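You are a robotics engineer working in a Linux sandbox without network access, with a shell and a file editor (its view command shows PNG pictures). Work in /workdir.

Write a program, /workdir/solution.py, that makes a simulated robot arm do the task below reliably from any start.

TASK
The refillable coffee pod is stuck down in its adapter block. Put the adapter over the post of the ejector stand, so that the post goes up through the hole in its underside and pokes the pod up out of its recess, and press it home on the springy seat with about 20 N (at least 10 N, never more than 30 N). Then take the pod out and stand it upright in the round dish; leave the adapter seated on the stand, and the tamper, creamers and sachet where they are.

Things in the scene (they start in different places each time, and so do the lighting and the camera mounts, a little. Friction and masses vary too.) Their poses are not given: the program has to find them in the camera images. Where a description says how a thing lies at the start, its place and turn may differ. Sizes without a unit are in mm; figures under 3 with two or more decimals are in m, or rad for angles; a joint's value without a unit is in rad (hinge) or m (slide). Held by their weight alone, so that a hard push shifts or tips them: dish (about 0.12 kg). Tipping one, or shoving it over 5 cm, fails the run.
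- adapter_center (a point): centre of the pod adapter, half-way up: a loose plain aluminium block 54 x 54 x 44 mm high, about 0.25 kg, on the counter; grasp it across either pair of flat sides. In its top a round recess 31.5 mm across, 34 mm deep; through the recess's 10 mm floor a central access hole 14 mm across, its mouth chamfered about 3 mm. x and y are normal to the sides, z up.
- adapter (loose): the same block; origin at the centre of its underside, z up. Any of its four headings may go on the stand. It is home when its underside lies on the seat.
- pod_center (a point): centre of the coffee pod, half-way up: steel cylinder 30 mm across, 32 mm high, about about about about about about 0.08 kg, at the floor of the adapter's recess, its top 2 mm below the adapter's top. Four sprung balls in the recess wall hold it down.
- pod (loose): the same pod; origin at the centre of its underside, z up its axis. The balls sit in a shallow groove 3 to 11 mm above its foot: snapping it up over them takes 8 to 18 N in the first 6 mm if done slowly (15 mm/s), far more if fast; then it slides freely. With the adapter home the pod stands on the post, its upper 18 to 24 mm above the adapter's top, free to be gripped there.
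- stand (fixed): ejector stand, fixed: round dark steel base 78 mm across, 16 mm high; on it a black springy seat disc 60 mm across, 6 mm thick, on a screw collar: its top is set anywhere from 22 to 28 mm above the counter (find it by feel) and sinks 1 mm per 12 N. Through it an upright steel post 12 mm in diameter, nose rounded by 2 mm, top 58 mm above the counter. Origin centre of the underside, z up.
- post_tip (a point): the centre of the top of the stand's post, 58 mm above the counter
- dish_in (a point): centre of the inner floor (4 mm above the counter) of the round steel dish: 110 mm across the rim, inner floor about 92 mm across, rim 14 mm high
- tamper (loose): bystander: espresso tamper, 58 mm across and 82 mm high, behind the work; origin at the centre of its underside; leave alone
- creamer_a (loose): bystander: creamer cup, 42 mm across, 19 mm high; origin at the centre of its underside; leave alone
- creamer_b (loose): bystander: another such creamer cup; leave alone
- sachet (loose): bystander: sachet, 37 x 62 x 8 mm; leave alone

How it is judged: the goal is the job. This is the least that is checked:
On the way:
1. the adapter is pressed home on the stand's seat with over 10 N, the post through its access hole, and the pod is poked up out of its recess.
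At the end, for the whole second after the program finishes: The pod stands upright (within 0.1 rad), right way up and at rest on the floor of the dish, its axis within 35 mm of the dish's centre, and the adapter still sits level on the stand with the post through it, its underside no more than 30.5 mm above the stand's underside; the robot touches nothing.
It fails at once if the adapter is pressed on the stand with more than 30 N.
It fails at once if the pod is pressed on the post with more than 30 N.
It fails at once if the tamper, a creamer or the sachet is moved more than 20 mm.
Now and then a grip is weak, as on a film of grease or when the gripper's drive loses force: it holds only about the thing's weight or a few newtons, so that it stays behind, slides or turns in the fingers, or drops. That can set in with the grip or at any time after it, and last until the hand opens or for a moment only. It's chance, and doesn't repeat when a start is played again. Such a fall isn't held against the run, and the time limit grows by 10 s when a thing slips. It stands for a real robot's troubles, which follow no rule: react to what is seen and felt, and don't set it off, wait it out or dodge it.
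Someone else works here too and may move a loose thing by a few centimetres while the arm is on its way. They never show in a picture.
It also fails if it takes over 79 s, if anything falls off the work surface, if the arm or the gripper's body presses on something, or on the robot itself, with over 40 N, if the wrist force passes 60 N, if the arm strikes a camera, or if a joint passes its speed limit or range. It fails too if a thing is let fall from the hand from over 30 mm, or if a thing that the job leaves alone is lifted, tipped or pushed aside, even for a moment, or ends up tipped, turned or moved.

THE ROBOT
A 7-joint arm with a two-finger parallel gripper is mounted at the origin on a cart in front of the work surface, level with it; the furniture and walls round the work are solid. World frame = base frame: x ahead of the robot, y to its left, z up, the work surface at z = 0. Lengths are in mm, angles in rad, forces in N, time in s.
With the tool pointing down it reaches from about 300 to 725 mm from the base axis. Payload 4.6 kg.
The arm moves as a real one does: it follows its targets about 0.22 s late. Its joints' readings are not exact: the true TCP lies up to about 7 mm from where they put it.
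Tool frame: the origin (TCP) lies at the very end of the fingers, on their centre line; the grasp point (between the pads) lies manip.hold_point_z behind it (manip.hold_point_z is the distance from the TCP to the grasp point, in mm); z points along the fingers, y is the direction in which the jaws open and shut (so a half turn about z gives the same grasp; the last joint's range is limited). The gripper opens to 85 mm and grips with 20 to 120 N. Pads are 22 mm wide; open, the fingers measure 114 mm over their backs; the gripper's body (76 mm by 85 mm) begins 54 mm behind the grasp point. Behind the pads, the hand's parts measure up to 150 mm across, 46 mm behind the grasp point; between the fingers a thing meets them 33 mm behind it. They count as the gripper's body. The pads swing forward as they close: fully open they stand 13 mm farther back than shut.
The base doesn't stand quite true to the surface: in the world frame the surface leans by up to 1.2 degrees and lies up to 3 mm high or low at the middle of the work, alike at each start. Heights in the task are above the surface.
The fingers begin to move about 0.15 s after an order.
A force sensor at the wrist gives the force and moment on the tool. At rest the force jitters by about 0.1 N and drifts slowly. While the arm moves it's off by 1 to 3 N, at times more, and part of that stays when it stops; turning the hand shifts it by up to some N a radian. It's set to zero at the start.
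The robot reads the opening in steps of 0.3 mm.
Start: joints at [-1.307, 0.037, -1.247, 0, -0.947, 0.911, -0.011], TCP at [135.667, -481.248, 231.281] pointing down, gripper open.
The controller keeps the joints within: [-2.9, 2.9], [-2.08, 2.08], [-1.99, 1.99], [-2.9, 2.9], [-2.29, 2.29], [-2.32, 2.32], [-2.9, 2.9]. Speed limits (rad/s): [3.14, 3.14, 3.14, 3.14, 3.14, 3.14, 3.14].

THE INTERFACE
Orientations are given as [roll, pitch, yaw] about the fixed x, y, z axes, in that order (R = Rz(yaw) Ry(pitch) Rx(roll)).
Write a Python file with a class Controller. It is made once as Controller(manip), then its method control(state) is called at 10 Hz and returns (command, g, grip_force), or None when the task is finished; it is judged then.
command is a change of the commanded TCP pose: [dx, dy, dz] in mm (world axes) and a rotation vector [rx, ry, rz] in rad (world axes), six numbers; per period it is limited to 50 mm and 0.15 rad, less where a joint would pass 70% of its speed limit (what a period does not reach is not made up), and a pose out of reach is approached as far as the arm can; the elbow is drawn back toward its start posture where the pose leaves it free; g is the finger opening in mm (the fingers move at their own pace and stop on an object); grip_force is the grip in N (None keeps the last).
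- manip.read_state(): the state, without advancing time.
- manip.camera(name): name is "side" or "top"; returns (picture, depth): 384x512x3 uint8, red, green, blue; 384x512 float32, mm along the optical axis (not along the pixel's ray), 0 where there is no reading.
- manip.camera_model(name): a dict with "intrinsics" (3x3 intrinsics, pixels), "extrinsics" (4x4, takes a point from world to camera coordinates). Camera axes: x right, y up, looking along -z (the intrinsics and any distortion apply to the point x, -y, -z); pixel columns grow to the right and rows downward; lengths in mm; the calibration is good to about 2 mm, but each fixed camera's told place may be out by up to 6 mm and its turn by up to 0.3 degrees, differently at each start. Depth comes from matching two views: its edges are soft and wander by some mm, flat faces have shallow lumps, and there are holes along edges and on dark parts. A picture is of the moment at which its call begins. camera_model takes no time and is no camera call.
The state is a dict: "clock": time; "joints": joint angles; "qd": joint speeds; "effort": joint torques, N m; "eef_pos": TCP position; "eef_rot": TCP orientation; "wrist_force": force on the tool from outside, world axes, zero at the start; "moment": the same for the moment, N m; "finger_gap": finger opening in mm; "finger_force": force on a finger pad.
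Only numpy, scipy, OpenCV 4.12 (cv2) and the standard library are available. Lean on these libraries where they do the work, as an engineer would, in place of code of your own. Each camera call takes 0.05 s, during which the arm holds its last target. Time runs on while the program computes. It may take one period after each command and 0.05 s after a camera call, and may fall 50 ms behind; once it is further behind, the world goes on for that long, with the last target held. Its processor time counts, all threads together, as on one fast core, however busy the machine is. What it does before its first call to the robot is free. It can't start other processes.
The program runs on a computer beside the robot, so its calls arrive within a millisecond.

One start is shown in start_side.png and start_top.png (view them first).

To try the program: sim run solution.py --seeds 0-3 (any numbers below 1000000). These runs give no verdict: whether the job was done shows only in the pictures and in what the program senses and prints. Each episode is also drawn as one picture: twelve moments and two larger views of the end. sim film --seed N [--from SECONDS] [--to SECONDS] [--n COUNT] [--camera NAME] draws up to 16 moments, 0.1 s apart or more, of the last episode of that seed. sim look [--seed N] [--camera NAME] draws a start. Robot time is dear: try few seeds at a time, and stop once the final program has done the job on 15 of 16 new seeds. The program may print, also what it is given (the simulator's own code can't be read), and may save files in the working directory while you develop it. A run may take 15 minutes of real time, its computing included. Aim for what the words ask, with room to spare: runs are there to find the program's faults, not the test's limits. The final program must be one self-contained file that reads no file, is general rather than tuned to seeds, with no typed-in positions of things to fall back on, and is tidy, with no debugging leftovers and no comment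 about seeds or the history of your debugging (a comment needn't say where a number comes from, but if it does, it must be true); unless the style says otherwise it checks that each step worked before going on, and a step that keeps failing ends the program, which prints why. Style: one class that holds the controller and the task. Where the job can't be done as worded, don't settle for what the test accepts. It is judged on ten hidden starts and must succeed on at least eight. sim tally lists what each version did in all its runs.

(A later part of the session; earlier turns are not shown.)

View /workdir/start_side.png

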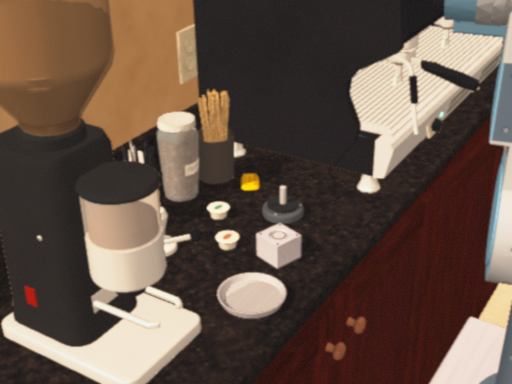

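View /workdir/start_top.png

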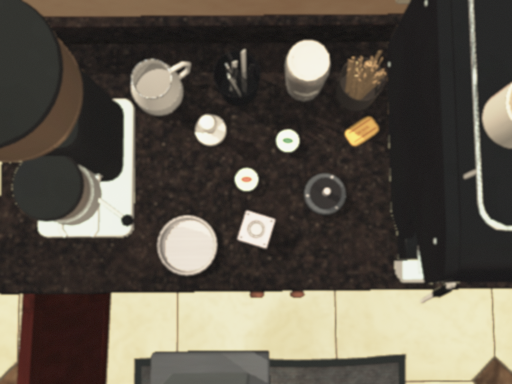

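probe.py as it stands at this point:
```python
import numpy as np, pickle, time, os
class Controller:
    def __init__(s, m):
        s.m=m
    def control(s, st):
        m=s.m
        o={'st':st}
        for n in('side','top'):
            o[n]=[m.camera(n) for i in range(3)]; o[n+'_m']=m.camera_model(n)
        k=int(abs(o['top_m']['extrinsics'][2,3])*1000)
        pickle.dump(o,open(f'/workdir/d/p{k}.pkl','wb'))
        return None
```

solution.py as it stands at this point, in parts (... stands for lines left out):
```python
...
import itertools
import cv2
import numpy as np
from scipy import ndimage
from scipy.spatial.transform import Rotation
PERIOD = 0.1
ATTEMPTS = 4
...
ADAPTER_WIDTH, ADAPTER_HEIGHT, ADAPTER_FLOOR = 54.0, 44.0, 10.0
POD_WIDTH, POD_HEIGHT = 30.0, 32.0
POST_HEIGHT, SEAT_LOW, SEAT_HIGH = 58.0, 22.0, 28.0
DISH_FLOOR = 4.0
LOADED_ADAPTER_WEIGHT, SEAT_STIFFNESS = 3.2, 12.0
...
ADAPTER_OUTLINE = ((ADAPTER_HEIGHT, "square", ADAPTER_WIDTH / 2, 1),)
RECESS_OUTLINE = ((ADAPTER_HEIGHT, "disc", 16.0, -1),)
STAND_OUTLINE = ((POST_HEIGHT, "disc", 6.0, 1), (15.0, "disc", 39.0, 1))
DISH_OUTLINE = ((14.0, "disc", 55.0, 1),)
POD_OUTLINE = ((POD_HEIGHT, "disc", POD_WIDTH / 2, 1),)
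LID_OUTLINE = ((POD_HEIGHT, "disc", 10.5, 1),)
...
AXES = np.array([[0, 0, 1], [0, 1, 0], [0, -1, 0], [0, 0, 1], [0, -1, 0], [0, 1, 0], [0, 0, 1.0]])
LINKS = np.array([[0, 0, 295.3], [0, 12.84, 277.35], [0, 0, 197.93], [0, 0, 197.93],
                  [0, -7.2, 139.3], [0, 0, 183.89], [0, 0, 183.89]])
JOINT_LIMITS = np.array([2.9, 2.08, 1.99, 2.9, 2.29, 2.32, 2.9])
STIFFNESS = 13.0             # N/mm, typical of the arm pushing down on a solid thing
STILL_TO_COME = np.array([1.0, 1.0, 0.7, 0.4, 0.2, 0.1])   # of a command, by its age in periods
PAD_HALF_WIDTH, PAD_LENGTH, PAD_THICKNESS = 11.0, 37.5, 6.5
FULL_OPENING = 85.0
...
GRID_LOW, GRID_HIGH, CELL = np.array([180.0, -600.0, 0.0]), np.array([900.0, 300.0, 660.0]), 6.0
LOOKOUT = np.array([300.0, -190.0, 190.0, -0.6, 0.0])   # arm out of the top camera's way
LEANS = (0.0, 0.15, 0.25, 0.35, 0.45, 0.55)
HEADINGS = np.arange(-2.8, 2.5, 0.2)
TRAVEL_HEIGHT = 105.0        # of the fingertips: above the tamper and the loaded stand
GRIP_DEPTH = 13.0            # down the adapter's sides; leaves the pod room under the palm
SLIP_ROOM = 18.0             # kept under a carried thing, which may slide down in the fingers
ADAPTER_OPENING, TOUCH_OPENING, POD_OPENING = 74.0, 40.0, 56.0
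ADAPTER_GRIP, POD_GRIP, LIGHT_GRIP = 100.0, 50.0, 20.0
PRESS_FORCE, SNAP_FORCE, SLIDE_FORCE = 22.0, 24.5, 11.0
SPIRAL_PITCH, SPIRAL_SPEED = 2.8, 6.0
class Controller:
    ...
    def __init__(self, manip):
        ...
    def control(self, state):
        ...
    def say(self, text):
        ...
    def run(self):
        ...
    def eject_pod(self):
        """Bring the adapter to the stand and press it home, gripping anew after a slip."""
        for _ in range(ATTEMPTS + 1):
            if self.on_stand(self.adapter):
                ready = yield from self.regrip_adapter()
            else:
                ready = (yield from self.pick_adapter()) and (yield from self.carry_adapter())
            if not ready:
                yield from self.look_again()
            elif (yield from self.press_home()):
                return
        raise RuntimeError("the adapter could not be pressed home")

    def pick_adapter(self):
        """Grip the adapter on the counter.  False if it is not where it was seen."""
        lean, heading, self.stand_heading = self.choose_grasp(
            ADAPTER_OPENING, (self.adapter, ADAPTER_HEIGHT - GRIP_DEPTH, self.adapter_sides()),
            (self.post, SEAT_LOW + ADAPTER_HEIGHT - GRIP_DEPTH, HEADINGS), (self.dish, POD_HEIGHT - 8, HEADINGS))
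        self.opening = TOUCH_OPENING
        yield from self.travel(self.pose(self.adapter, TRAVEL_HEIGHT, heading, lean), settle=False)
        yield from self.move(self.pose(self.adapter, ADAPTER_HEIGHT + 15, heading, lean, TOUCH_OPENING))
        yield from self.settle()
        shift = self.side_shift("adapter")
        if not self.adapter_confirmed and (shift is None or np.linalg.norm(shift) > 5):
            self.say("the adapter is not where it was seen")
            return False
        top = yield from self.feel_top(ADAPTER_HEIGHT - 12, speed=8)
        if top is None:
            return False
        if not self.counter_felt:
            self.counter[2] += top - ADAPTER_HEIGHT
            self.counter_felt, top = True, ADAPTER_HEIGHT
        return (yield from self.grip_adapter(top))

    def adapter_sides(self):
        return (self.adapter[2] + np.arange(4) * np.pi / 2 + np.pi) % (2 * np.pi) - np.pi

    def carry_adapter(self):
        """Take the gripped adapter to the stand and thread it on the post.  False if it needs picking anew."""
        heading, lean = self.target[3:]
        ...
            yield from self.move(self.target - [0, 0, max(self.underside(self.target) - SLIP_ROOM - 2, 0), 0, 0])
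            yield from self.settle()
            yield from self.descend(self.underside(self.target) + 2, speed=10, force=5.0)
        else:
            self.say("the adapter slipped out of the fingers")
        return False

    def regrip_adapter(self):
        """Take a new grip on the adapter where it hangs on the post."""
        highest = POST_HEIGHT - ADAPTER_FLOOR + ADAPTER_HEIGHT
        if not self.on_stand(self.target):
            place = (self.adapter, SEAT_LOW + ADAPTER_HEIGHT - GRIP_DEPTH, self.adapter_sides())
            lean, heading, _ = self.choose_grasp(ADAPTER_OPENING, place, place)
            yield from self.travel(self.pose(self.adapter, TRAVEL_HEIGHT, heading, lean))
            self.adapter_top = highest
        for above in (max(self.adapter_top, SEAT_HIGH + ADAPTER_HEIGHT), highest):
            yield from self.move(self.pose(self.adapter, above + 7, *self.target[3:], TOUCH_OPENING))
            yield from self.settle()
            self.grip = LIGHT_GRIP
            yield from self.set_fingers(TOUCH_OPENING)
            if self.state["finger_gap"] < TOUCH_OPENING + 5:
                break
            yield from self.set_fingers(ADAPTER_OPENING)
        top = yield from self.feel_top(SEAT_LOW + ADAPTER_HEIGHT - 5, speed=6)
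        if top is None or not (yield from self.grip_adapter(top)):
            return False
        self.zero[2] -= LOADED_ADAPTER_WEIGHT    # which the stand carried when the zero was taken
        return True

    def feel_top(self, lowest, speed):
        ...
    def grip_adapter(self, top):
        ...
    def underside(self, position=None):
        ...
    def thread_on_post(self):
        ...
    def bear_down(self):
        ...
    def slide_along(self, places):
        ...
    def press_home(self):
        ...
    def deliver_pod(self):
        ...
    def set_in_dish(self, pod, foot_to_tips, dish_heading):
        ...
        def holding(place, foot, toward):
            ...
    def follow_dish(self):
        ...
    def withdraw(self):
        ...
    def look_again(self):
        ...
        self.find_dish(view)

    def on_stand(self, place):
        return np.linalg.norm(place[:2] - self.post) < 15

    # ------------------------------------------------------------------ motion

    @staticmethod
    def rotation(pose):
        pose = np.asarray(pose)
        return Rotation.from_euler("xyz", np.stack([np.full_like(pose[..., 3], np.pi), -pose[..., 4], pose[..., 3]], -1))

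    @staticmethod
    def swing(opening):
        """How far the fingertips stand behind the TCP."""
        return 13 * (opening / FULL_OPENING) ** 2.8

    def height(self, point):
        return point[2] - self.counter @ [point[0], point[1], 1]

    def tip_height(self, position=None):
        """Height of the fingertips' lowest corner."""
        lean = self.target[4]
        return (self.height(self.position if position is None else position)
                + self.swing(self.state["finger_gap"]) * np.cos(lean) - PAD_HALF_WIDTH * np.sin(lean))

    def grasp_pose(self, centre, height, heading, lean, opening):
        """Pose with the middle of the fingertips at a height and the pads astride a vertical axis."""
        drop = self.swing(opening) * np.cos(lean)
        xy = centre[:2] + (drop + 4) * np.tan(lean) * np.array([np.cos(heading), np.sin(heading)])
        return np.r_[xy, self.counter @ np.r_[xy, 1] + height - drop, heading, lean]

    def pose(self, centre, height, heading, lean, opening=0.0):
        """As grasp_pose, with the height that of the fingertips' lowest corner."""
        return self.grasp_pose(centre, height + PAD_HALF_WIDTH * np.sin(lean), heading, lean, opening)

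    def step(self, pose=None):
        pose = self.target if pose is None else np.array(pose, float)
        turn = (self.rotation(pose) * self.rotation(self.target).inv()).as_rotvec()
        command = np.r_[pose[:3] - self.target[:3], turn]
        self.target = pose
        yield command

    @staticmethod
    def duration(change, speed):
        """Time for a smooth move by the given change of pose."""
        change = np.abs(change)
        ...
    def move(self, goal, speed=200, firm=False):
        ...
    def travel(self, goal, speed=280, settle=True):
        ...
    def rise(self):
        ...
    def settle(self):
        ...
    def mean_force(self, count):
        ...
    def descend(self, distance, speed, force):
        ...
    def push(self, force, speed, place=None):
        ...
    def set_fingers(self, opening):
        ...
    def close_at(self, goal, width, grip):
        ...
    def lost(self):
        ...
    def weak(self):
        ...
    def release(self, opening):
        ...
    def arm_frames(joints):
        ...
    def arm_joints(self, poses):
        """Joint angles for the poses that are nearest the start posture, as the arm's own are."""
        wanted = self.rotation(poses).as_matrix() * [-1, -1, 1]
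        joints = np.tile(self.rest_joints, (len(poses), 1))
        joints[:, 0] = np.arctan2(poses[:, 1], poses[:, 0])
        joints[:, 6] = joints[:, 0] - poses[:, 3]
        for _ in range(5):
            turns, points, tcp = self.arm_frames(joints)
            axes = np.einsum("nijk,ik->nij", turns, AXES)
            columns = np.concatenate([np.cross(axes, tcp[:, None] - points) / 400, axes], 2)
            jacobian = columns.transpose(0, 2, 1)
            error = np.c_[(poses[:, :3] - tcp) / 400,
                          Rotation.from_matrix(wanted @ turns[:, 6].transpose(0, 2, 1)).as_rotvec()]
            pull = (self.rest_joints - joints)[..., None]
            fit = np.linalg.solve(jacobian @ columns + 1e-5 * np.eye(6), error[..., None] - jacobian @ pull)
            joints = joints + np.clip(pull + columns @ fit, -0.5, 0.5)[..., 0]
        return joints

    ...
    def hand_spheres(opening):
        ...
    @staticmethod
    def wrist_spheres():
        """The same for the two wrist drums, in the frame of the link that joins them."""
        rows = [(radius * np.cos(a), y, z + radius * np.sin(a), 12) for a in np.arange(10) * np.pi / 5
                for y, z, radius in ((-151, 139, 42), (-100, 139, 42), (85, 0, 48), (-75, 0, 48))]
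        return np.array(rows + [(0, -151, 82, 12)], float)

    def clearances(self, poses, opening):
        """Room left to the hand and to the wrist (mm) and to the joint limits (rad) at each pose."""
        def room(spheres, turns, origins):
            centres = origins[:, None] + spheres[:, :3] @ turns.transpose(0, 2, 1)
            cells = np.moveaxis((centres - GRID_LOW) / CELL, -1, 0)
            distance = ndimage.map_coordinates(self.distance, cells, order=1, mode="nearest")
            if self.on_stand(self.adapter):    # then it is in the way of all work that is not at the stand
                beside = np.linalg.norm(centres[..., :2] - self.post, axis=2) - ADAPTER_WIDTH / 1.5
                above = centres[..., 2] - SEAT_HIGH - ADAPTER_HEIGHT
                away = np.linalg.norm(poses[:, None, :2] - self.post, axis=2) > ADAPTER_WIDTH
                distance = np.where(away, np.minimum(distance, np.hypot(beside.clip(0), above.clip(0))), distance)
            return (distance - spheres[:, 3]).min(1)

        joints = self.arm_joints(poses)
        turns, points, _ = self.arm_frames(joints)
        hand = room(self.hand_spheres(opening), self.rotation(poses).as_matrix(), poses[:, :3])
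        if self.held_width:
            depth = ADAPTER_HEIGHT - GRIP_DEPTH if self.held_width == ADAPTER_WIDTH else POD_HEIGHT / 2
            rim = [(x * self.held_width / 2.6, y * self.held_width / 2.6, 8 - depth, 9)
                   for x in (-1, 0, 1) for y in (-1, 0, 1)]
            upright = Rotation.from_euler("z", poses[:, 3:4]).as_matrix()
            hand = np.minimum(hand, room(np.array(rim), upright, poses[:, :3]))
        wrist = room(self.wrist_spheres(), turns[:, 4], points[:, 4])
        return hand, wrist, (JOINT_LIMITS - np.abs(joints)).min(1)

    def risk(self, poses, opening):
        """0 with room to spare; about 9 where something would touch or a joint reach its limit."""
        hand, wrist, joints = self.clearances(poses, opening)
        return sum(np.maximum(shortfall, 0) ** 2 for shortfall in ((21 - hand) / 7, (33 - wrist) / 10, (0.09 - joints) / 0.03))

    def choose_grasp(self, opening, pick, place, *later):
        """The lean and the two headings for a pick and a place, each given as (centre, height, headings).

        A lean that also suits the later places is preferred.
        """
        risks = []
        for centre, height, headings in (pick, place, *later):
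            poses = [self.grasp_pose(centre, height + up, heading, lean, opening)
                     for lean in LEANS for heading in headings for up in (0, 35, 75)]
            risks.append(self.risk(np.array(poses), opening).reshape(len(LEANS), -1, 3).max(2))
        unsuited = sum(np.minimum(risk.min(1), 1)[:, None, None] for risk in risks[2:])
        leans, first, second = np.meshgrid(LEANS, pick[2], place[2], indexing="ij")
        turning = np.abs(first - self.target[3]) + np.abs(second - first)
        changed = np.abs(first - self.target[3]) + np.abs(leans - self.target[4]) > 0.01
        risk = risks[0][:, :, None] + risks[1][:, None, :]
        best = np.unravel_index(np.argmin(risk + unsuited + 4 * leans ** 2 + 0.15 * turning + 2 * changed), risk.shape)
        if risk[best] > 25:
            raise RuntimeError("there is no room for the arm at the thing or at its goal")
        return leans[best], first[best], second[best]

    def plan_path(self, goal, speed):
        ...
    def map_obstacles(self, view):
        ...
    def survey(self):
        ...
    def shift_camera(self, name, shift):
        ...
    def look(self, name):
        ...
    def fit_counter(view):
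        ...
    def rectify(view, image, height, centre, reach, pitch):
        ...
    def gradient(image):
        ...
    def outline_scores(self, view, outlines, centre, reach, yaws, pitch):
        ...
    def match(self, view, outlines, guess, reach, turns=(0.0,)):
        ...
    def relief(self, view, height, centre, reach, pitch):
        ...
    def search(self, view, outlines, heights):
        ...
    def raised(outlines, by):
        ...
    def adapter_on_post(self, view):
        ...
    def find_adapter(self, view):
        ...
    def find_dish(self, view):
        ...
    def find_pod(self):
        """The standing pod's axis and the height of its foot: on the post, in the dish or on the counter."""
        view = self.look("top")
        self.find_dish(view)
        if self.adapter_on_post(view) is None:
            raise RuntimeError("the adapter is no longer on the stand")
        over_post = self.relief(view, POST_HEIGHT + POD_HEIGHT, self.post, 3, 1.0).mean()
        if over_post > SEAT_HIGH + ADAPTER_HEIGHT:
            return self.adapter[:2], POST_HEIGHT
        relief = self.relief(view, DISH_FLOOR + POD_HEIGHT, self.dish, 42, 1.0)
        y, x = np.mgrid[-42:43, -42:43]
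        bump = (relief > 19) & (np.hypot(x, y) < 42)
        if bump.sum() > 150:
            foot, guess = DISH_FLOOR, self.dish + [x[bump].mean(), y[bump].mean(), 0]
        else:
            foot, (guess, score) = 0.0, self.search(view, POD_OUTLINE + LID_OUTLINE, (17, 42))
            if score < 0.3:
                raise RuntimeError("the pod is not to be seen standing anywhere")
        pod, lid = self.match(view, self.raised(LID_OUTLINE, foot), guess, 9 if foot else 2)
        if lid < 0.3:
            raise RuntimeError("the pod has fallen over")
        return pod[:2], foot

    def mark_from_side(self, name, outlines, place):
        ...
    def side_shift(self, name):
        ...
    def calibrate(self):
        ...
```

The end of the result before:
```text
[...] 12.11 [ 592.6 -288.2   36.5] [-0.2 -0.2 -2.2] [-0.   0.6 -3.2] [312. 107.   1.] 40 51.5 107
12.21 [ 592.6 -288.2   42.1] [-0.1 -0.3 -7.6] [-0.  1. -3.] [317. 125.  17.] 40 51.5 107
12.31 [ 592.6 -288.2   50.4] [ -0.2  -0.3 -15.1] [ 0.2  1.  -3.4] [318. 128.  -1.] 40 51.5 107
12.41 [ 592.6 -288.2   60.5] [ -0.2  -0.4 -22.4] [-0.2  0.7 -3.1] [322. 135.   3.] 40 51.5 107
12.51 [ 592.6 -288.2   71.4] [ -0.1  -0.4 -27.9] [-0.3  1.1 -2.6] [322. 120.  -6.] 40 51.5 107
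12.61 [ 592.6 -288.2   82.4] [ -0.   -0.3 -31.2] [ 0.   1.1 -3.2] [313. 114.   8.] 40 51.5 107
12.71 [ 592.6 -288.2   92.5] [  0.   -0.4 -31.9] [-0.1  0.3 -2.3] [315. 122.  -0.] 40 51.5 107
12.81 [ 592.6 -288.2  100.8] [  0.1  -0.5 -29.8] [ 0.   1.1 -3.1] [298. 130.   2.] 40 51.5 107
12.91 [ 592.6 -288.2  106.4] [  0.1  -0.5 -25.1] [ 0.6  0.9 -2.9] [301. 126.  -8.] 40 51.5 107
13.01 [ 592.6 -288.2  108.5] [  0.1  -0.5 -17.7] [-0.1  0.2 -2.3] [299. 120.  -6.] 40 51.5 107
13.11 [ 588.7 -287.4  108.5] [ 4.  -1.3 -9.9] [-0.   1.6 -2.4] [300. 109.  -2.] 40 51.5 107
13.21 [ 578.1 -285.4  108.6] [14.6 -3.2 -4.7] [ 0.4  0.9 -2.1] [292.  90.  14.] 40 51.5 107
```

```bash
cd /workdir; sim run solution.py --seeds 100-107 | grep -v "printed"
```

```text
seed 100: ran (42.66 s, 0.41 s of it while the program computed)
  peaks (forces smoothed over 0.04 s; joint_speed as a share of its limit): {'wrist_N': 19.44, 'joint_speed': 0.6}
     28.6 s  pressed home with 20.4 N (peak 22.0 N) at a height of 23.1 mm
     41.3 s  done: the pod stands in the dish and the adapter sits on the stand
seed 101: ran (41.27 s, 0.42 s of it while the program computed)
  peaks (forces smoothed over 0.04 s; joint_speed as a share of its limit): {'wrist_N': 15.23, 'joint_speed': 0.56}
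     27.6 s  pressed home with 20.0 N (peak 20.0 N) at a height of 24.9 mm
     39.9 s  done: the pod stands in the dish and the adapter sits on the stand
seed 102: ran (48.58 s, 0.43 s of it while the program computed)
  peaks (forces smoothed over 0.04 s; joint_speed as a share of its limit): {'wrist_N': 18.19, 'joint_speed': 0.5}; upsets: ['dish was moved 26 mm at 3.3 s']
     18.8 s  resting on the post at 57.3 mm: feeling for the hole
     28.7 s  pressed home with 20.1 N (peak 20.1 N) at a height of 26.1 mm
     47.2 s  done: the pod stands in the dish and the adapter sits on the stand
seed 103: ran (42.68 s, 0.43 s of it while the program computed)
  peaks (forces smoothed over 0.04 s; joint_speed as a share of its limit): {'wrist_N': 16.5, 'joint_speed': 0.48}; upsets: ['dish was moved 18 mm at 3.6 s']
     28.3 s  pressed home with 19.8 N (peak 19.8 N) at a height of 22.5 mm
     29.0 s  the dish has been moved by 18 mm
     41.3 s  done: the pod stands in the dish and the adapter sits on the stand
seed 104: ran (41.5 s, 0.35 s of it while the program computed)
  peaks (forces smoothed over 0.04 s; joint_speed as a share of its limit): {'wrist_N': 15.83, 'joint_speed': 0.53}
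     26.0 s  pressed home with 20.4 N (peak 20.4 N) at a height of 25.8 mm
     40.1 s  done: the pod stands in the dish and the adapter sits on the stand
seed 105: ran (49.23 s, 0.38 s of it while the program computed)
  peaks (forces smoothed over 0.04 s; joint_speed as a share of its limit): {'wrist_N': 20.6, 'joint_speed': 0.48}; upsets: ['dish was moved 29 mm at 3.6 s']
     28.2 s  pressed home with 19.6 N (peak 19.6 N) at a height of 23.9 mm
     47.8 s  done: the pod stands in the dish and the adapter sits on the stand
seed 106: ran (39.95 s, 0.4 s of it while the program computed)
  peaks (forces smoothed over 0.04 s; joint_speed as a share of its limit): {'wrist_N': 16.15, 'joint_speed': 0.55}
     25.9 s  pressed home with 19.4 N (peak 19.4 N) at a height of 28.2 mm
     38.5 s  done: the pod stands in the dish and the adapter sits on the stand
seed 107: ran (41.95 s, 0.4 s of it while the program computed)
  peaks (forces smoothed over 0.04 s; joint_speed as a share of its limit): {'wrist_N': 16.3, 'joint_speed': 0.5}
     27.9 s  pressed home with 19.8 N (peak 19.8 N) at a height of 23.3 mm
     40.5 s  done: the pod stands in the dish and the adapter sits on the stand
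seed 100 drawn, picture: /workdir/pics/film_69_100.png
seed 101 drawn, picture: /workdir/pics/film_69_101.png
seed 102 drawn, picture: /workdir/pics/film_69_102.png
seed 103 drawn, picture: /workdir/pics/film_69_103.png
seed 104 drawn, picture: /workdir/pics/film_69_104.png
seed 105 drawn, picture: /workdir/pics/film_69_105.png
seed 106 drawn, picture: /workdir/pics/film_69_106.png
seed 107 drawn, picture: /workdir/pics/film_69_107.png
8 run
```

```bash
cd /workdir; sim run solution.py --seeds 108-115 | grep -v "printed\|drawn"; cat > mont.py <<'E'
import sys,glob,cv2,numpy as np
T=[]
for s in range(int(sys.argv[1]),int(sys.argv[2])+1):
    f=sorted(glob.glob(f'pics/film_*_{s}.png'),key=lambda f:int(f.split('_')[1]))[-1];im=cv2.imread(f)[675:]
    t=np.hstack([im[120:350,170:450],im[170:400,770:1050]]);cv2.putText(t,str(s),(4,20),0,.7,(0,255,0),2);T.append(t)
while len(T)%3:T.append(T[0]*0)
cv2.imwrite('A.png',np.vstack([np.hstack(T[i:i+3]) for i in range(0,len(T),3)]))
E
python3 mont.py 100 115
```

View /workdir/A.png

```text
seed 108: ran (61.76 s, 0.41 s of it while the program computed)
  peaks (forces smoothed over 0.04 s; joint_speed as a share of its limit): {'wrist_N': 16.93, 'joint_speed': 0.55}; upsets: ['dish was moved 27 mm at 3.6 s']
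     35.8 s  not home: 17.4 N with the hand set for 17.0 mm; gripping anew
     46.8 s  pressed home with 19.7 N (peak 19.7 N) at a height of 22.2 mm
     47.5 s  the dish has been moved by 26 mm
     60.4 s  done: the pod stands in the dish and the adapter sits on the stand
seed 109: stopped at 15.97 s: the arm or the gripper's body pressed on something with over 40 N (arm wrist1 on espresso_machine_c12) (15.97 s, 0.47 s of it while the program computed)
  peaks (forces smoothed over 0.04 s; joint_speed as a share of its limit): {'wrist_N': 10.74, 'joint_speed': 0.6}
seed 110: ran (43.58 s, 0.43 s of it while the program computed)
  peaks (forces smoothed over 0.04 s; joint_speed as a share of its limit): {'wrist_N': 17.27, 'joint_speed': 0.63}
     18.9 s  resting on the post at 58.4 mm: feeling for the hole
     30.3 s  pressed home with 19.6 N (peak 19.6 N) at a height of 22.6 mm
     42.2 s  done: the pod stands in the dish and the adapter sits on the stand
seed 111: ran (44.88 s, 0.43 s of it while the program computed)
  peaks (forces smoothed over 0.04 s; joint_speed as a share of its limit): {'wrist_N': 19.38, 'joint_speed': 0.57}
     19.3 s  resting on the post at 58.6 mm: feeling for the hole
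     30.7 s  pressed home with 19.8 N (peak 19.8 N) at a height of 22.4 mm
     43.5 s  giving up: the pod has fallen over
seed 112: ran (41.68 s, 0.43 s of it while the program computed)
  peaks (forces smoothed over 0.04 s; joint_speed as a share of its limit): {'wrist_N': 20.03, 'joint_speed': 0.51}
     27.2 s  pressed home with 19.8 N (peak 19.8 N) at a height of 27.5 mm
     40.3 s  done: the pod stands in the dish and the adapter sits on the stand
seed 113: ran (42.0 s, 0.45 s of it while the program computed)
  peaks (forces smoothed over 0.04 s; joint_speed as a share of its limit): {'wrist_N': 16.41, 'joint_speed': 0.56}
     27.6 s  pressed home with 20.6 N (peak 20.6 N) at a height of 21.9 mm
     40.6 s  done: the pod stands in the dish and the adapter sits on the stand
seed 114: ran (45.87 s, 0.42 s of it while the program computed)
  peaks (forces smoothed over 0.04 s; joint_speed as a share of its limit): {'wrist_N': 19.44, 'joint_speed': 0.62}
     30.7 s  pressed home with 20.3 N (peak 22.2 N) at a height of 23.3 mm
     44.5 s  done: the pod stands in the dish and the adapter sits on the stand
seed 115: ran (55.24 s, 0.49 s of it while the program computed)
  peaks (forces smoothed over 0.04 s; joint_speed as a share of its limit): {'wrist_N': 16.22, 'joint_speed': 0.66}
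     13.0 s  the hold on the adapter is poor: setting it down
     41.4 s  pressed home with 19.6 N (peak 19.6 N) at a height of 24.2 mm
     53.8 s  done: the pod stands in the dish and the adapter sits on the stand
8 run
```

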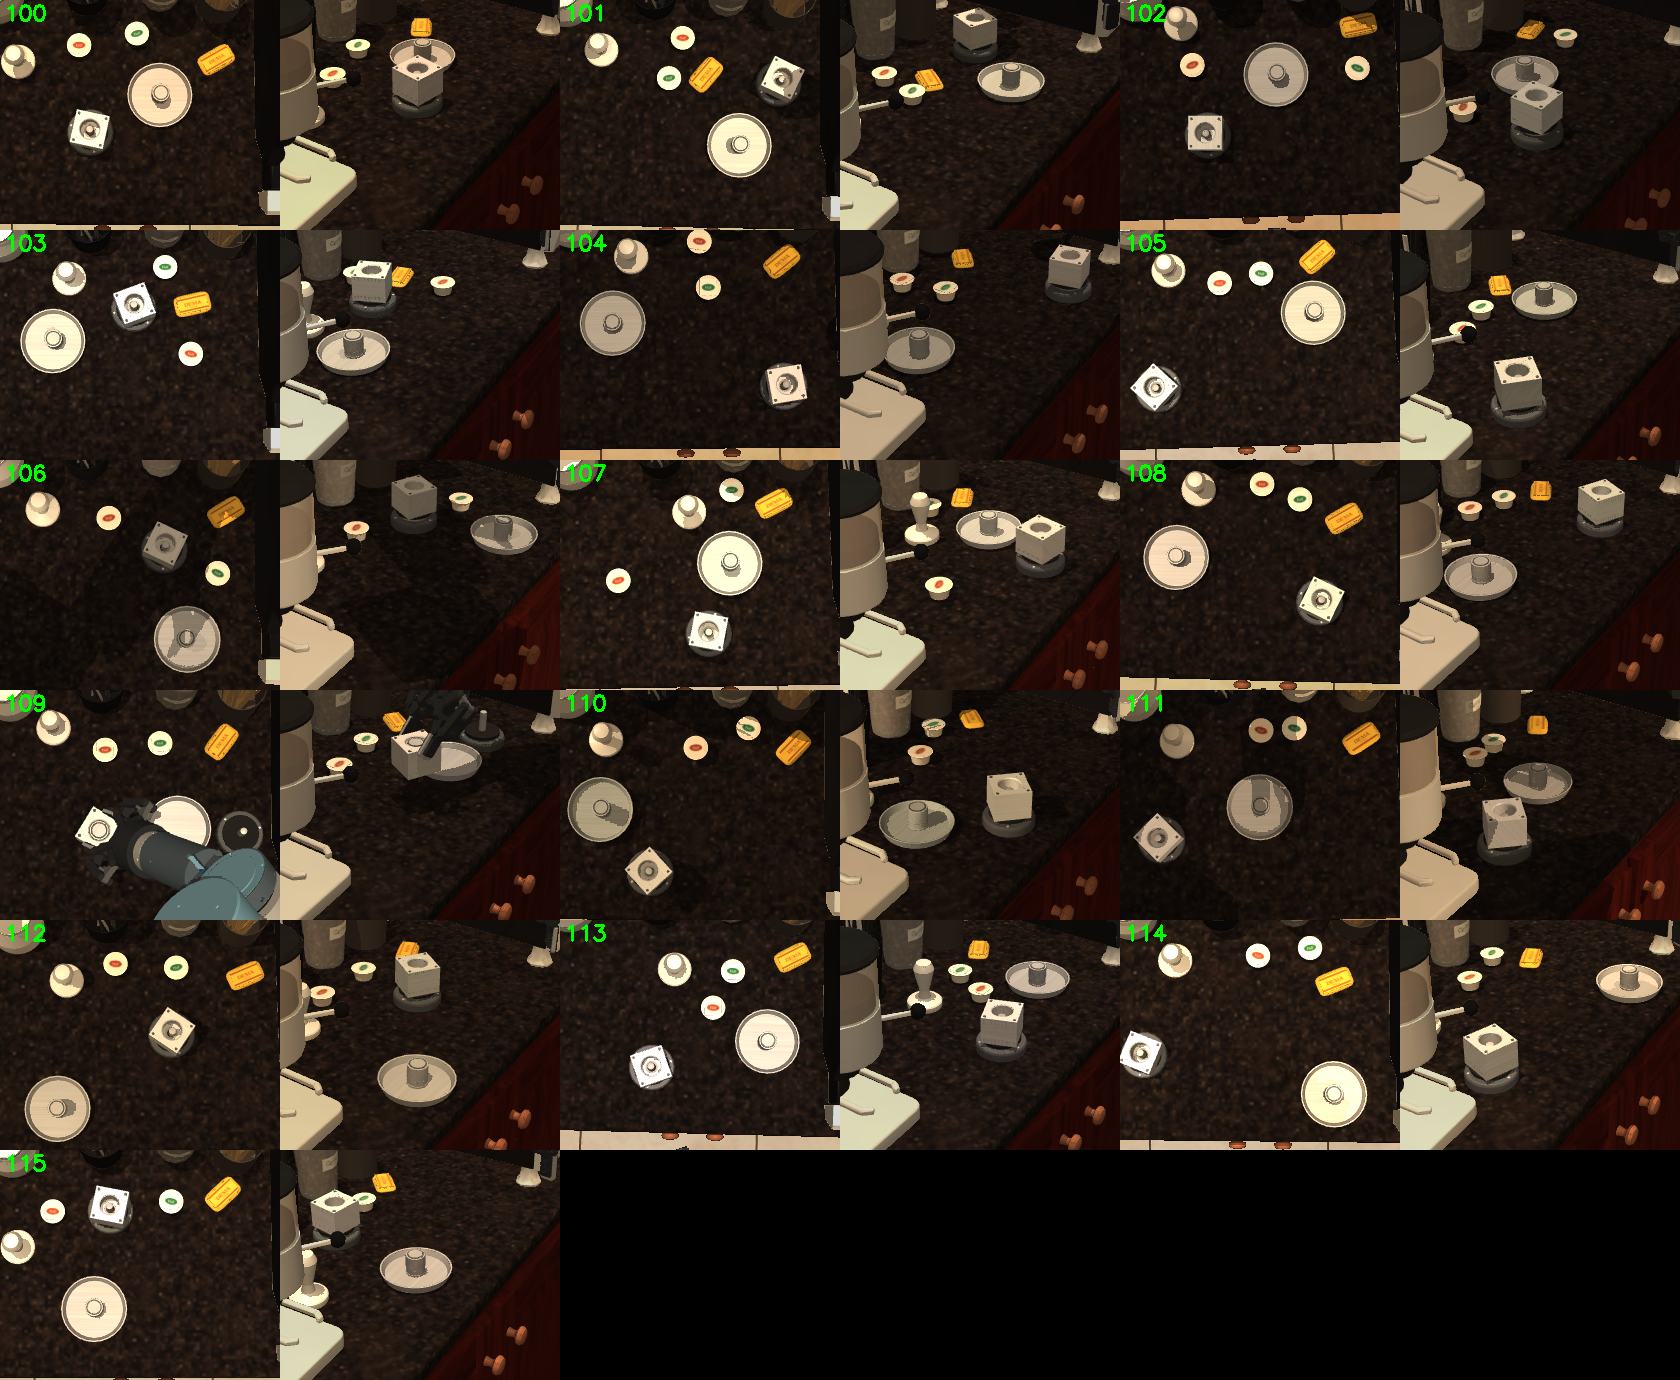

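```bash
cd /workdir; ls d/p*.pkl > old.txt; sim run probe.py --seeds 109 >/dev/null; F=$(ls d/p*.pkl | grep -vxf old.txt); echo $F; sim film --seed 109 --from 11.5 --to 16 --n 6 --camera top; cat > off4.py <<E
exec(open('off.py').read().split('for f in')[0])
o=pickle.load(open('$F','rb'));c=S.Controller(M(o));st=o['st'];c.say=print
c.state=st;c.position=st['eef_pos'];c.target=np.r_[c.position,st['eef_rot'][2],0];c.rest_joints=st['joints'];c.survey()
c.target=np.array([520,-250,125,-1.57,.7])
l,h,g=c.choose_grasp(74,(c.adapter,31,c.adapter_sides()),(c.post,53,S.HEADINGS),(c.dish,24,S.HEADINGS));print(c.adapter,c.post,c.dish,l,h,g)
c.target=c.grasp_pose(c.adapter,107,h,l,54);c.held_width=54;c.opening=40;c.state['finger_gap']=52
w=[c.target]+c.plan_path(c.grasp_pose(c.post,107,g,l,54),200);print(np.array(w))
for a,b in zip(w,w[1:]): print(np.array(c.clearances(a+(b-a)*np.linspace(0,1,17)[:,None],52)))
E
python3 off4.py
```

```text
d/p1296755.pkl
picture: /workdir/pics/part_3_109.png
[ 513.94 -134.47    1.05] [ 520.57 -361.68] [ 527.07 -260.16    0.  ] 0.55 1.0485080264002793 -1.3999999999999986
[[ 516.11 -130.69  101.25    1.05    0.55]
 [ 518.71 -248.33  148.93   -0.18    0.55]
 [ 521.31 -365.98  103.93   -1.4     0.55]]
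[[ 77.29  77.26  77.91  79.75  83.07  87.64  93.18  99.4  106.04 112.77 117.71 113.24 108.09 103.29  98.64  93.86  89.39]
 [  9.9   16.61  27.2   38.67  50.11  60.99  71.25  80.7   89.27  97.11 103.89 109.43 114.09 118.05 121.39 124.36 124.7 ]
 [  0.46   0.43   0.39   0.35   0.32   0.28   0.25   0.22   0.19   0.17   0.14   0.12   0.11   0.09   0.08   0.08   0.08]]
[[ 89.39  85.22  81.32  77.67  74.26  71.06  68.05  63.91  56.47  49.21  42.12  35.2   28.45  21.86  15.43   9.15   3.02]
 [124.7  121.78 118.22 113.62 108.09 103.01  98.79  94.25  89.08  86.01  84.66  82.46  80.09  78.3   76.5   73.18  69.41]
 [  0.08   0.07   0.06   0.06   0.06   0.06   0.06   0.07   0.08   0.1    0.12   0.15   0.19   0.23   0.27   0.32   0.37]]
```

```bash
cd /workdir; cat >> off4.py <<'E'
c.held_width=None
for l in (.35,.45,.55):
  for h in c.adapter_sides(): print(l,round(h,2),np.array(c.clearances(np.array([c.grasp_pose(c.adapter,31+u,h,l,74) for u in(0,35,75)]),74)).ravel())
  for h in np.arange(-2.4,-.5,.2): print('   st',l,round(h,2),np.array(c.clearances(np.array([c.grasp_pose(c.post,53+u,h,l,74) for u in(0,35,75)]),74)).ravel())
from scipy.spatial.transform import Rotation as R
rows=[]
for f in glob.glob('d/r*.pkl'):
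    log=pickle.load(open(f,'rb'))[0][::15]
    Q=np.array([s['joints'] for s,_,_ in log]);e=np.array([s['eef_rot'] for s,_,_ in log]);P=np.c_[[s['eef_pos'] for s,_,_ in log],e[:,2],-e[:,1]]
    q=c.arm_joints(P);t1,p1,_=c.arm_frames(Q);t2,p2,_=c.arm_frames(q);sp=c.wrist_spheres()[:,:3]
    d=np.linalg.norm((p1[:,4,None]+sp@t1[:,4].transpose(0,2,1))-(p2[:,4,None]+sp@t2[:,4].transpose(0,2,1)),axis=2)
    k=d.max(1).argmax();print(f,P[k],(q-Q)[k],d[k,0::4].max().round(1),d[k].max().round(1),'minj3',Q[:,2].min().round(2))
E
python3 off4.py | tail -n +11
```

View /workdir/pics/part_3_109.png

```text
0.35 1.05 [130.45 130.45 130.45  14.67  13.69  15.13   0.4    0.44   0.49]
0.35 2.62 [113.01 120.35 138.06  39.81  40.    45.29  -0.04  -0.03  -0.03]
0.35 -2.09 [75.14 75.14 75.14 20.47 23.15 26.39  0.62  0.66  0.7 ]
0.35 -0.52 [118.96 118.96 119.99 167.22 167.12 167.1    0.01   0.06   0.12]
   st 0.35 -2.4 [ -8.52  -8.52  -8.52 -12.   -12.     0.2    0.9    0.92   0.94]
   st 0.35 -2.2 [  1.98   1.98   1.98 -12.   -12.    12.76   0.91   0.95   1.  ]
   st 0.35 -2.0 [10.26 10.26 10.26 -7.44 -6.47 19.75  0.8   0.84  0.89]
   st 0.35 -1.8 [18.3  18.3  18.3   0.25  3.73 23.53  0.69  0.73  0.78]
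   st 0.35 -1.6 [26.91 26.91 26.91  3.42  4.64 22.02  0.59  0.63  0.68]
   st 0.35 -1.4 [20.77 20.77 20.77  1.05  2.57 15.85  0.5   0.54  0.6 ]
   st 0.35 -1.2 [12.53 12.53 12.53 -4.18 -4.52 12.64  0.43  0.47  0.53]
   st 0.35 -1.0 [  4.84   4.84   4.84 -12.   -12.    10.1    0.38   0.42   0.48]
   st 0.35 -0.8 [ -5.54  -5.54  -5.54 -12.    -2.43  19.08   0.35   0.4    0.45]
   st 0.35 -0.6 [-14.   -14.   -14.    -2.03   4.39  14.32   0.35   0.39   0.45]
0.45 1.05 [104.36 104.36 104.36  10.95   6.15   1.65   0.39   0.42   0.47]
0.45 2.62 [109.45 116.63 134.08  26.34  28.33  29.37  -0.04  -0.04  -0.03]
0.45 -2.09 [45.99 45.99 45.99 -0.91  1.34  4.39  0.68  0.71  0.75]
0.45 -0.52 [116.15 116.15 117.02 183.42 184.08 185.2   -0.12  -0.07  -0.01]
   st 0.45 -2.4 [ -5.16  -5.16  -5.16 -12.   -12.    11.2    0.85   0.88   0.9 ]
   st 0.45 -2.2 [ 3.07  3.07  3.07  6.93  7.48 27.26  0.94  0.97  1.02]
   st 0.45 -2.0 [10.23 10.23 10.23 22.37 22.9  37.44  0.79  0.83  0.87]
   st 0.45 -1.8 [18.28 18.28 18.28 32.25 32.73 42.85  0.65  0.69  0.74]
   st 0.45 -1.6 [26.89 26.89 26.89 36.08 36.55 48.33  0.52  0.56  0.61]
   st 0.45 -1.4 [20.75 20.75 20.75 33.79 34.25 40.65  0.41  0.44  0.5 ]
   st 0.45 -1.2 [12.51 12.51 12.51 25.95 26.05 33.2   0.31  0.35  0.41]
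   st 0.45 -1.0 [ 5.05  5.05  5.05 11.48 12.46 30.23  0.25  0.29  0.35]
   st 0.45 -0.8 [-2.07 -2.07 -2.07  9.69 17.28 31.22  0.21  0.26  0.31]
   st 0.45 -0.6 [-12.44 -12.44 -12.44  28.44  32.68  41.71   0.21   0.25   0.31]
0.55 1.05 [79.63 79.63 79.63 17.34 14.48 11.65  0.39  0.41  0.46]
0.55 2.62 [102.86 113.13 130.1   14.03  13.93  13.84  -0.04  -0.04  -0.03]
0.55 -2.09 [ 18.11  18.11  18.11 -10.59  -8.38  -5.59   0.68   0.7    0.73]
0.55 -0.52 [113.61 113.61 114.31 200.81 201.28 202.59  -0.27  -0.22  -0.15]
   st 0.55 -2.4 [-2.96 -2.96 -2.96  7.15  9.46 18.3   0.82  0.84  0.88]
   st 0.55 -2.2 [ 3.03  3.03  3.03 27.46 33.71 40.38  0.94  0.97  1.01]
   st 0.55 -2.0 [10.19 10.19 10.19 51.69 52.67 60.91  0.79  0.82  0.86]
   st 0.55 -1.8 [18.23 18.23 18.23 64.48 64.9  72.42  0.62  0.65  0.69]
   st 0.55 -1.6 [26.84 26.84 26.84 69.33 69.7  74.72  0.46  0.49  0.54]
   st 0.55 -1.4 [20.7  20.7  20.7  66.14 66.25 69.73  0.32  0.35  0.4 ]
   st 0.55 -1.2 [12.46 12.46 12.46 55.05 55.28 58.8   0.2   0.24  0.29]
   st 0.55 -1.0 [ 5.01  5.01  5.01 38.38 39.32 49.32  0.12  0.16  0.21]
   st 0.55 -0.8 [-1.35 -1.35 -1.35 31.57 39.47 50.44  0.08  0.12  0.17]
   st 0.55 -0.6 [-9.76 -9.76 -9.76 55.06 59.59 65.86  0.08  0.12  0.17]
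d/r1343039.pkl [ 495.73 -207.59  116.14   -1.15    0.52] [-0.02 -0.06 -0.07  0.01  0.11  0.08 -0.01] 13.2 24.1 minj3 -1.83
d/r1330643.pkl [ 555.2  -234.42  117.92   -1.06    0.53] [-0.01 -0.03 -0.05  0.01  0.08  0.06 -0.01] 8.3 15.8 minj3 -1.87
d/r1335308.pkl [ 487.75 -271.37  127.55   -1.55    0.68] [-0.01 -0.03 -0.04 -0.    0.08  0.07 -0.  ] 5.5 14.4 minj3 -1.85
d/r1323387.pkl [ 531.51 -213.34  127.71   -1.55    0.68] [-0.01 -0.02 -0.03 -0.    0.06  0.04  0.  ] 3.7 9.7 minj3 -1.61
d/r1310714.pkl [ 487.73 -300.41  127.55   -1.55    0.68] [-0.01 -0.03 -0.04 -0.    0.08  0.06 -0.  ] 5.4 14.1 minj3 -1.68
d/r1301974.pkl [ 487.82 -213.34  127.57   -1.55    0.68] [-0.01 -0.03 -0.04 -0.    0.08  0.06 -0.  ] 5.3 14.1 minj3 -1.69
d/r1340782.pkl [ 442.97 -115.29   59.23   -1.6     0.45] [-0.01 -0.03 -0.04 -0.    0.08  0.07 -0.  ] 4.3 13.5 minj3 -1.78
d/r1317379.pkl [ 508.41 -207.01  138.2    -1.12    0.54] [-0.02 -0.05 -0.06  0.    0.11  0.08 -0.01] 9.8 20.9 minj3 -1.83
d/r1315238.pkl [ 531.45 -256.85  127.67   -1.55    0.68] [-0.01 -0.02 -0.03 -0.    0.06  0.04  0.  ] 3.8 9.9 minj3 -1.69
d/r1333956.pkl [ 516.83 -300.4   127.61   -1.55    0.68] [-0.01 -0.02 -0.03 -0.    0.06  0.05  0.  ] 4.3 11.0 minj3 -1.7
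d/r1344907.pkl [ 487.74 -285.89  127.54   -1.55    0.68] [-0.01 -0.03 -0.04 -0.    0.08  0.06 -0.  ] 5.5 14.3 minj3 -1.87
d/r1323648.pkl [ 473.27 -213.34  127.52   -1.55    0.68] [-0.01 -0.04 -0.05 -0.    0.09  0.07 -0.  ] 5.9 15.6 minj3 -1.73
d/r1333797.pkl [ 552.66 -272.03  130.33   -1.53    0.66] [-0.01 -0.02 -0.03 -0.    0.04  0.03  0.  ] 3.6 8.3 minj3 -1.71
d/r1344635.pkl [ 473.27 -213.33  127.52   -1.55    0.68] [-0.01 -0.04 -0.05 -0.    0.09  0.07 -0.  ] 5.9 15.6 minj3 -1.78
d/r1312692.pkl [ 472.84 -348.45  100.32   -1.14    0.47] [-0.01 -0.03 -0.04  0.01  0.07  0.06 -0.01] 7.1 14.0 minj3 -1.86
d/r1343896.pkl [ 516.93 -213.35  127.66   -1.55    0.68] [-0.01 -0.03 -0.04 -0.    0.06  0.05  0.  ] 4.2 11.1 minj3 -1.66
d/r1343793.pkl [ 471.78 -257.5   113.24   -1.32    0.36] [-0.01 -0.03 -0.04  0.01  0.05  0.03 -0.01] 7.5 12.0 minj3 -1.77
d/r1302064.pkl [ 531.48 -227.84  127.7    -1.55    0.68] [-0.01 -0.02 -0.03 -0.    0.06  0.04  0.  ] 3.8 9.9 minj3 -1.68
d/r1304749.pkl [ 516.85 -285.88  127.63   -1.55    0.68] [-0.01 -0.02 -0.03 -0.    0.07  0.05  0.  ] 4.3 11.2 minj3 -1.67
```

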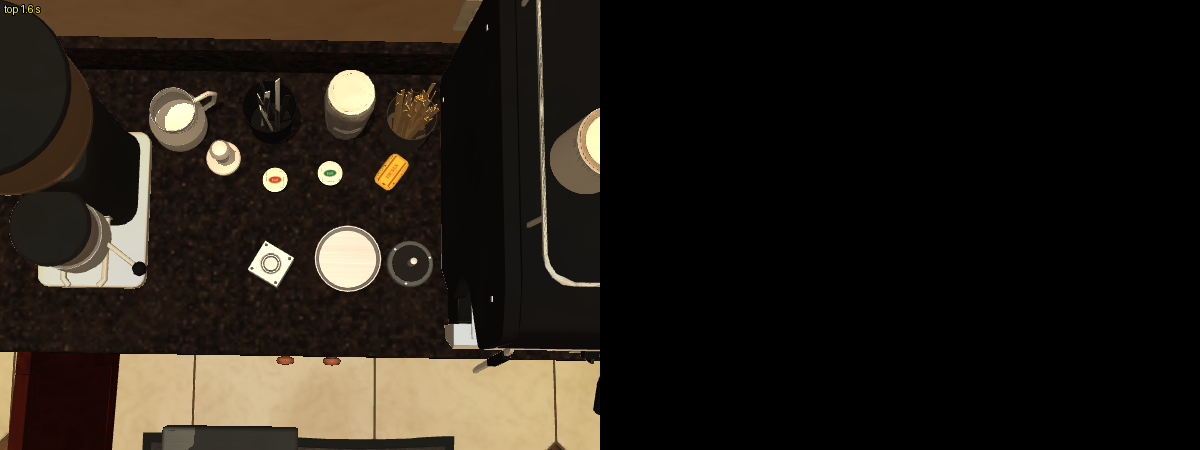

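```bash
cd /workdir; cat > ns.py <<'E'
import pickle,glob,numpy as np,solution as S
from scipy.optimize import least_squares
np.set_printoptions(precision=3,suppress=True,linewidth=200)
c=S.Controller(None);Q=[]
for f in glob.glob('d/r*.pkl')+['d/ex2.pkl','d/ex3.pkl']:
    log=pickle.load(open(f,'rb'))[0];q0=log[0][0]['joints']
    Q+=[log[i][0]['joints'] for i in range(30,len(log),5) if max(abs(log[j][0]['qd']).max() for j in range(i-5,i))<.05]
Q=np.array(Q);t,p,tcp=c.arm_frames(Q);a=np.einsum('nijk,ik->nij',t,S.AXES)
J=np.concatenate([np.cross(a,tcp[:,None]-p)/400,a],2).transpose(0,2,1);N=np.linalg.svd(J)[2][:,-1];N*=np.sign(N[:,4:5])
D=N*(q0-Q);print(len(Q),'unit',np.std(D.sum(1)),abs(D.sum(1)).max())
w=np.linalg.lstsq(np.delete(D,4,1),-D[:,4],rcond=None)[0];w=np.insert(w,4,1);print(w,np.std(D@w),abs(D@w).max())
for w in([0,1,1,1,1,1,0],[0,1,1,1,1,1,1],[1,1,1,1,1,1,0],[0,1,1,0,1,1,0],[1,1,1,0,1,1,1]): print(w,np.std(D@w),abs(D@w).max())
r=D.sum(1)
for lo in np.arange(-.7,.6,.1):
    k=(Q[:,3]>lo)&(Q[:,3]<=lo+.1)
    if k.any(): print(round(lo,1),k.sum(),r[k].mean().round(3),r[k].std().round(3))
E
python3 ns.py
```

```text
1110 unit 0.0299515863471658 0.1450860368003877
[-0.039  1.153  0.933  0.032  1.     0.941  0.138] 0.005858006913129568 0.03144420617380295
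[0, 1, 1, 1, 1, 1, 0] 0.00785730650178467 0.04611249328549977
[0, 1, 1, 1, 1, 1, 1] 0.01830585018683769 0.10997249194147157
[1, 1, 1, 1, 1, 1, 0] 0.03000108223248547 0.11752261741264693
[0, 1, 1, 0, 1, 1, 0] 0.007662468380131603 0.04611230005538078
[1, 1, 1, 0, 1, 1, 1] 0.030508077431114868 0.15622156345844346
-0.5 76 0.058 0.05
-0.4 20 0.09 0.009
-0.3 189 0.021 0.012
-0.2 309 0.017 0.014
-0.1 187 0.007 0.008
-0.0 184 0.001 0.012
0.1 72 -0.025 0.006
0.3 12 -0.041 0.001
0.4 9 -0.031 0.005
0.5 46 -0.034 0.004
```

```bash
cd /workdir; python3 - <<'E'
exec(open('ed.py').read())
rep('''"""Joint angles for the poses that are nearest the start posture, as the arm's own are."""''','''"""Joint angles for the poses, with the middle joints drawn toward the start posture as the arm's are."""''')
rep("pull = (self.rest_joints - joints)[..., None]","pull = ((self.rest_joints - joints) * [0, 1, 1, 1, 1, 1, 0])[..., None]")
between("        rows = [(radius * np.cos(a)","    def clearances",'''        rings = [(y, 139, 42) for y in range(-147, -40, 25)] + [(y, 0, 48) for y in range(-75, 90, 32)]
        rows = [(radius * np.cos(a), y, z + radius * np.sin(a), 12) for a in np.arange(12) * np.pi / 6 for y, z, radius in rings]
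        return np.array(rows + [(0, -147, 82, 12), (0, -115, 82, 12), (0, -135, 139, 24), (0, 70, 0, 27)], float)

''')
rep("(33 - wrist) / 10","(30 - wrist) / 7")
rep('''    def choose_grasp(self, opening, pick, place, *later):
        """The lean and the two headings for a pick and a place, each given as (centre, height, headings).
''','''    def choose_grasp(self, *arguments):
        """As best_grasp, without the risk, which must be bearable."""
        *grasp, risk = self.best_grasp(*arguments)
        if risk > 20:
            raise RuntimeError("there is no room for the arm at the thing or at its goal")
        return grasp

    def best_grasp(self, opening, pick, place, *later):
        """The lean, the two headings and the risk for a pick and a place, each given as (centre, height, headings).
''')
rep('''        if risk[best] > 25:
            raise RuntimeError("there is no room for the arm at the thing or at its goal")
        return leans[best], first[best], second[best]''','''        return leans[best], first[best], second[best], risk[best]''')
between("                ready = (yield from self.pick_adapter())","            if not ready:",'''                ready = yield from self.fetch_adapter()
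''')
between("    def pick_adapter(","        self.opening = TOUCH_OPENING\n",'''    def fetch_adapter(self):
        """Bring the adapter from the counter onto the post.  False if it needs looking for again.

        If none of its sides can be gripped with the lean that the stand calls for, it is first turned where it stands.
        """
        tips = ADAPTER_HEIGHT - GRIP_DEPTH
        as_it_stands = (self.adapter, tips, self.square_to(self.adapter[2]))
        goals = ((self.post, SEAT_LOW + tips, HEADINGS), (self.dish, POD_HEIGHT - 8, HEADINGS))
        risk = self.best_grasp(ADAPTER_OPENING, as_it_stands, *goals)[3]
        _, wanted, _, risk_then = self.best_grasp(ADAPTER_OPENING, (self.adapter, tips, HEADINGS), *goals)
        lean, heading, turned, risk_turning = self.best_grasp(
            ADAPTER_OPENING, as_it_stands, (self.adapter, tips, self.square_to(wanted)))
        if risk_then + risk_turning < min(risk - 3, 9):
            self.say("turning the adapter to make room for the arm")
            if (yield from self.pick_adapter(heading, lean)):
                for toward in (heading, turned):
                    yield from self.move(self.holding_adapter(self.adapter, SLIP_ROOM + 2, toward), speed=120, firm=True)
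                yield from self.set_adapter_down()
            return False
        lean, heading, stand_heading = self.choose_grasp(ADAPTER_OPENING, as_it_stands, *goals)
        return (yield from self.pick_adapter(heading, lean)) and (yield from self.carry_adapter(stand_heading))

    def pick_adapter(self, heading, lean):
        """Grip the adapter on the counter.  False if it is not where it was seen."""
''')
between("    def adapter_sides(","    def regrip_adapter",'''    @staticmethod
    def square_to(yaw):
        """The four headings that go with a square at this yaw."""
        return (yaw + np.arange(4) * np.pi / 2 + np.pi) % (2 * np.pi) - np.pi

    def holding_adapter(self, place, underside, heading):
        return self.grasp_pose(place, underside + ADAPTER_HEIGHT - GRIP_DEPTH, heading, self.target[4], ADAPTER_WIDTH)

    def carry_adapter(self, stand_heading):
        """Take the gripped adapter to the stand and thread it on the post; if that fails, put it back."""
        over_counter = self.holding_adapter(self.adapter, POST_HEIGHT + SLIP_ROOM, self.target[3])
        yield from self.move(over_counter, speed=120, firm=True)
        if not self.weakened:
            yield from self.travel(self.holding_adapter(self.post, POST_HEIGHT + SLIP_ROOM, stand_heading), speed=200)
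            if not self.weakened and (yield from self.thread_on_post()):
                return True
            if not self.lost():
                yield from self.move(np.r_[self.target[:2], max(self.target[2], over_counter[2]), self.target[3:]])
                yield from self.travel(over_counter, speed=200)
        self.say("the adapter slipped out of the fingers" if self.lost() else "the hold on the adapter is poor: setting it down")
        yield from self.set_adapter_down()
        return False

    def set_adapter_down(self):
        if not self.lost():
            yield from self.move(self.target - [0, 0, max(self.underside(self.target) - SLIP_ROOM - 2, 0), 0, 0])
            yield from self.settle()
            yield from self.descend(self.underside(self.target) + 2, speed=10, force=5.0)

''')
rep("self.adapter_sides())\n            lean","self.square_to(self.adapter[2]))\n            lean")
rep('''        if lid < 0.3:
            raise RuntimeError("the pod has fallen over")''','''        seen_from_side = np.r_[pod[:2] + self.side_marks["dish"][0][:2] - self.dish[:2], 0]
        lid_from_side = self.match(self.look("side"), self.raised(LID_OUTLINE, foot), seen_from_side, 5)[1]
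        if max(lid, lid_from_side) < 0.3:
            raise RuntimeError("the pod's lid is not to be seen: it may have fallen over")''')
save()
E
cat > off3.py <<'E'
exec(open('off.py').read().split('for f in')[0])
rng=np.random.default_rng(0);n=0
for f in sorted(glob.glob('d/p*.pkl')):
    o=pickle.load(open(f,'rb'));c=S.Controller(M(o));st=o['st'];c.say=lambda s:0
    c.state=st;c.position=st['eef_pos'];c.target=np.r_[c.position,st['eef_rot'][2],0];c.rest_joints=st['joints'];c.survey()
    def path(goal):
        w=[c.target]+c.plan_path(goal,250);P=np.vstack([a+(b-a)*np.linspace(0,1,30)[:,None] for a,b in zip(w,w[1:])]);c.target=goal
        return np.array(c.clearances(P,c.opening)).min(1)
    A=c.adapter.copy();D=c.dish.copy()
    for k in range(4):
      c.adapter=A+np.r_[0,0,k*.39];c.held_width=None;c.dish=D+np.r_[rng.uniform(-20,20,2)*(k>0),0];n+=1;r=[];note=''
      try:
        c.opening=85;c.target=S.LOOKOUT+[0,-90,20,-.4,0];r=[path(np.array([520,-250,125,-1.57,.7]))]
        G=((c.post,53,S.HEADINGS),(c.dish,24,S.HEADINGS))
        for it in range(3):
          a=(c.adapter,31,c.square_to(c.adapter[2]))
          l,h,g,rk=c.best_grasp(74,a,*G);_,w,_,r2=c.best_grasp(74,(c.adapter,31,S.HEADINGS),*G);l3,h3,t3,r3=c.best_grasp(74,a,(c.adapter,31,c.square_to(w)))
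          if r2+r3<min(rk-3,9): note+=f'TURN {rk:.1f}>{r2:.1f}+{r3:.1f} {l3} {h3:.1f} {t3:.1f};';c.adapter=np.r_[c.adapter[:2],w];c.target=S.LOOKOUT.copy()
          else: break
        c.opening=40;c.state['finger_gap']=40
        r.append(path(c.pose(c.adapter,105,h,l)))
        c.target=c.grasp_pose(c.adapter,107,h,l,54);c.held_width=54;c.opening=54
        r.append(path(c.grasp_pose(c.post,107,g,l,54)));c.held_width=None
        c.target=c.grasp_pose(c.post,53,g,l,54);c.adapter=np.r_[c.post,0]
        l2,h2,g2,rp=c.best_grasp(56,(c.post,75,np.r_[S.HEADINGS,g]),(c.dish,21,S.HEADINGS))
        c.target=c.pose(c.post,108,g,l);r.append(path(c.grasp_pose(c.post,110,h2,l2,30)));c.held_width=30
        r.append(path(c.grasp_pose(c.dish,110,g2,l2,30)));c.held_width=None
        r.append(path(np.r_[S.LOOKOUT[:3],np.clip(g2,-2.2,1.2),0]))
        r=np.array(r)
        if note or rk>2 or rp>2 or (r.min(0)<[6,20,.03]).any(): print(f,k,A[:2],c.post,l,round(h,1),round(g,1),round(rk,1),round(rp,1),r.min(0),r.argmin(0),note)
      except RuntimeError as e: print(f,k,c.adapter,len(r),e)
print(n)
E
OMP_NUM_THREADS=1 python3 off3.py
```

```text
d/p1296755.pkl 0 [ 513.94 -134.47] [ 520.57 -361.68] 0.45 -1.6 -1.6 0.0 0.0 [ 6.43 45.5   0.2 ] [2 2 1] TURN 10.3>0.0+0.0 0.0 -2.1 -1.6;
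d/p1296755.pkl 2 [ 513.94 -134.47] [ 520.57 -361.68] 0.45 -1.3 -1.4 0.0 0.0 [ 3.85 41.42  0.24] [2 2 0] 
d/p1296755.pkl 3 [ 513.94 -134.47] [ 520.57 -361.68] 0.45 0.6 -1.4 0.0 0.0 [ 3.85 41.42  0.09] [2 2 2] 
d/p1312692.pkl 0 [ 465.88 -354.41] [630.04  -9.59] 0.45 -1.1 0.4 2.8 0.0 [-3.07 51.82  0.16] [2 2 2] 
d/p1312692.pkl 1 [ 465.88 -354.41] [630.04  -9.59] 0.55 -2.3 0.2 7.5 0.0 [-1.96 32.75  0.05] [2 2 2] 
d/p1312692.pkl 2 [ 465.88 -354.41] [630.04  -9.59] 0.45 -1.9 0.4 0.5 0.1 [ 3.08 40.63  0.2 ] [2 2 2] 
d/p1312692.pkl 3 [ 465.88 -354.41] [630.04  -9.59] 0.45 -1.5 0.4 0.0 0.0 [ 0.79 46.67  0.19] [2 2 2] 
d/p1336135.pkl 0 [ 489.96 -348.12] [447.33   3.54] 0.55 -2.2 1.4 6.8 0.0 [-5.59 38.87  0.09] [2 2 2] 
d/p1336135.pkl 1 [ 489.96 -348.12] [447.33   3.54] 0.45 -1.8 1.2 0.0 0.0 [-1.24 36.6   0.12] [2 4 2] 
d/p1336135.pkl 2 [ 489.96 -348.12] [447.33   3.54] 0.45 -1.4 1.2 0.0 0.0 [ 1.5  43.77  0.01] [2 2 2] 
d/p1336135.pkl 3 [ 489.96 -348.12] [447.33   3.54] 0.45 -1.0 1.2 8.5 0.0 [-4.76 34.67 -0.02] [2 2 2] 
d/p1341480.pkl 0 [ 670.87 -236.47] [ 617.42 -142.61] 0.55 -1.2 -1.2 4.4 0.0 [20.62 28.92  0.17] [2 1 5] 
d/p1341480.pkl 3 [ 670.87 -236.47] [ 617.42 -142.61] 0.55 -0.1 0.0 6.0 0.0 [21.11 12.92  0.14] [4 1 4] 
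d/p1344907.pkl 0 [ 429.36 -351.05] [659.41 -60.78] 0.25 -0.9 -0.4 2.1 0.0 [ 5.32 46.68  0.21] [2 2 1] 
d/p1344907.pkl 1 [ 429.36 -351.05] [659.41 -60.78] 0.55 -2.1 -0.6 2.0 0.0 [ 3.77 55.59  0.2 ] [2 2 5] 
108
```

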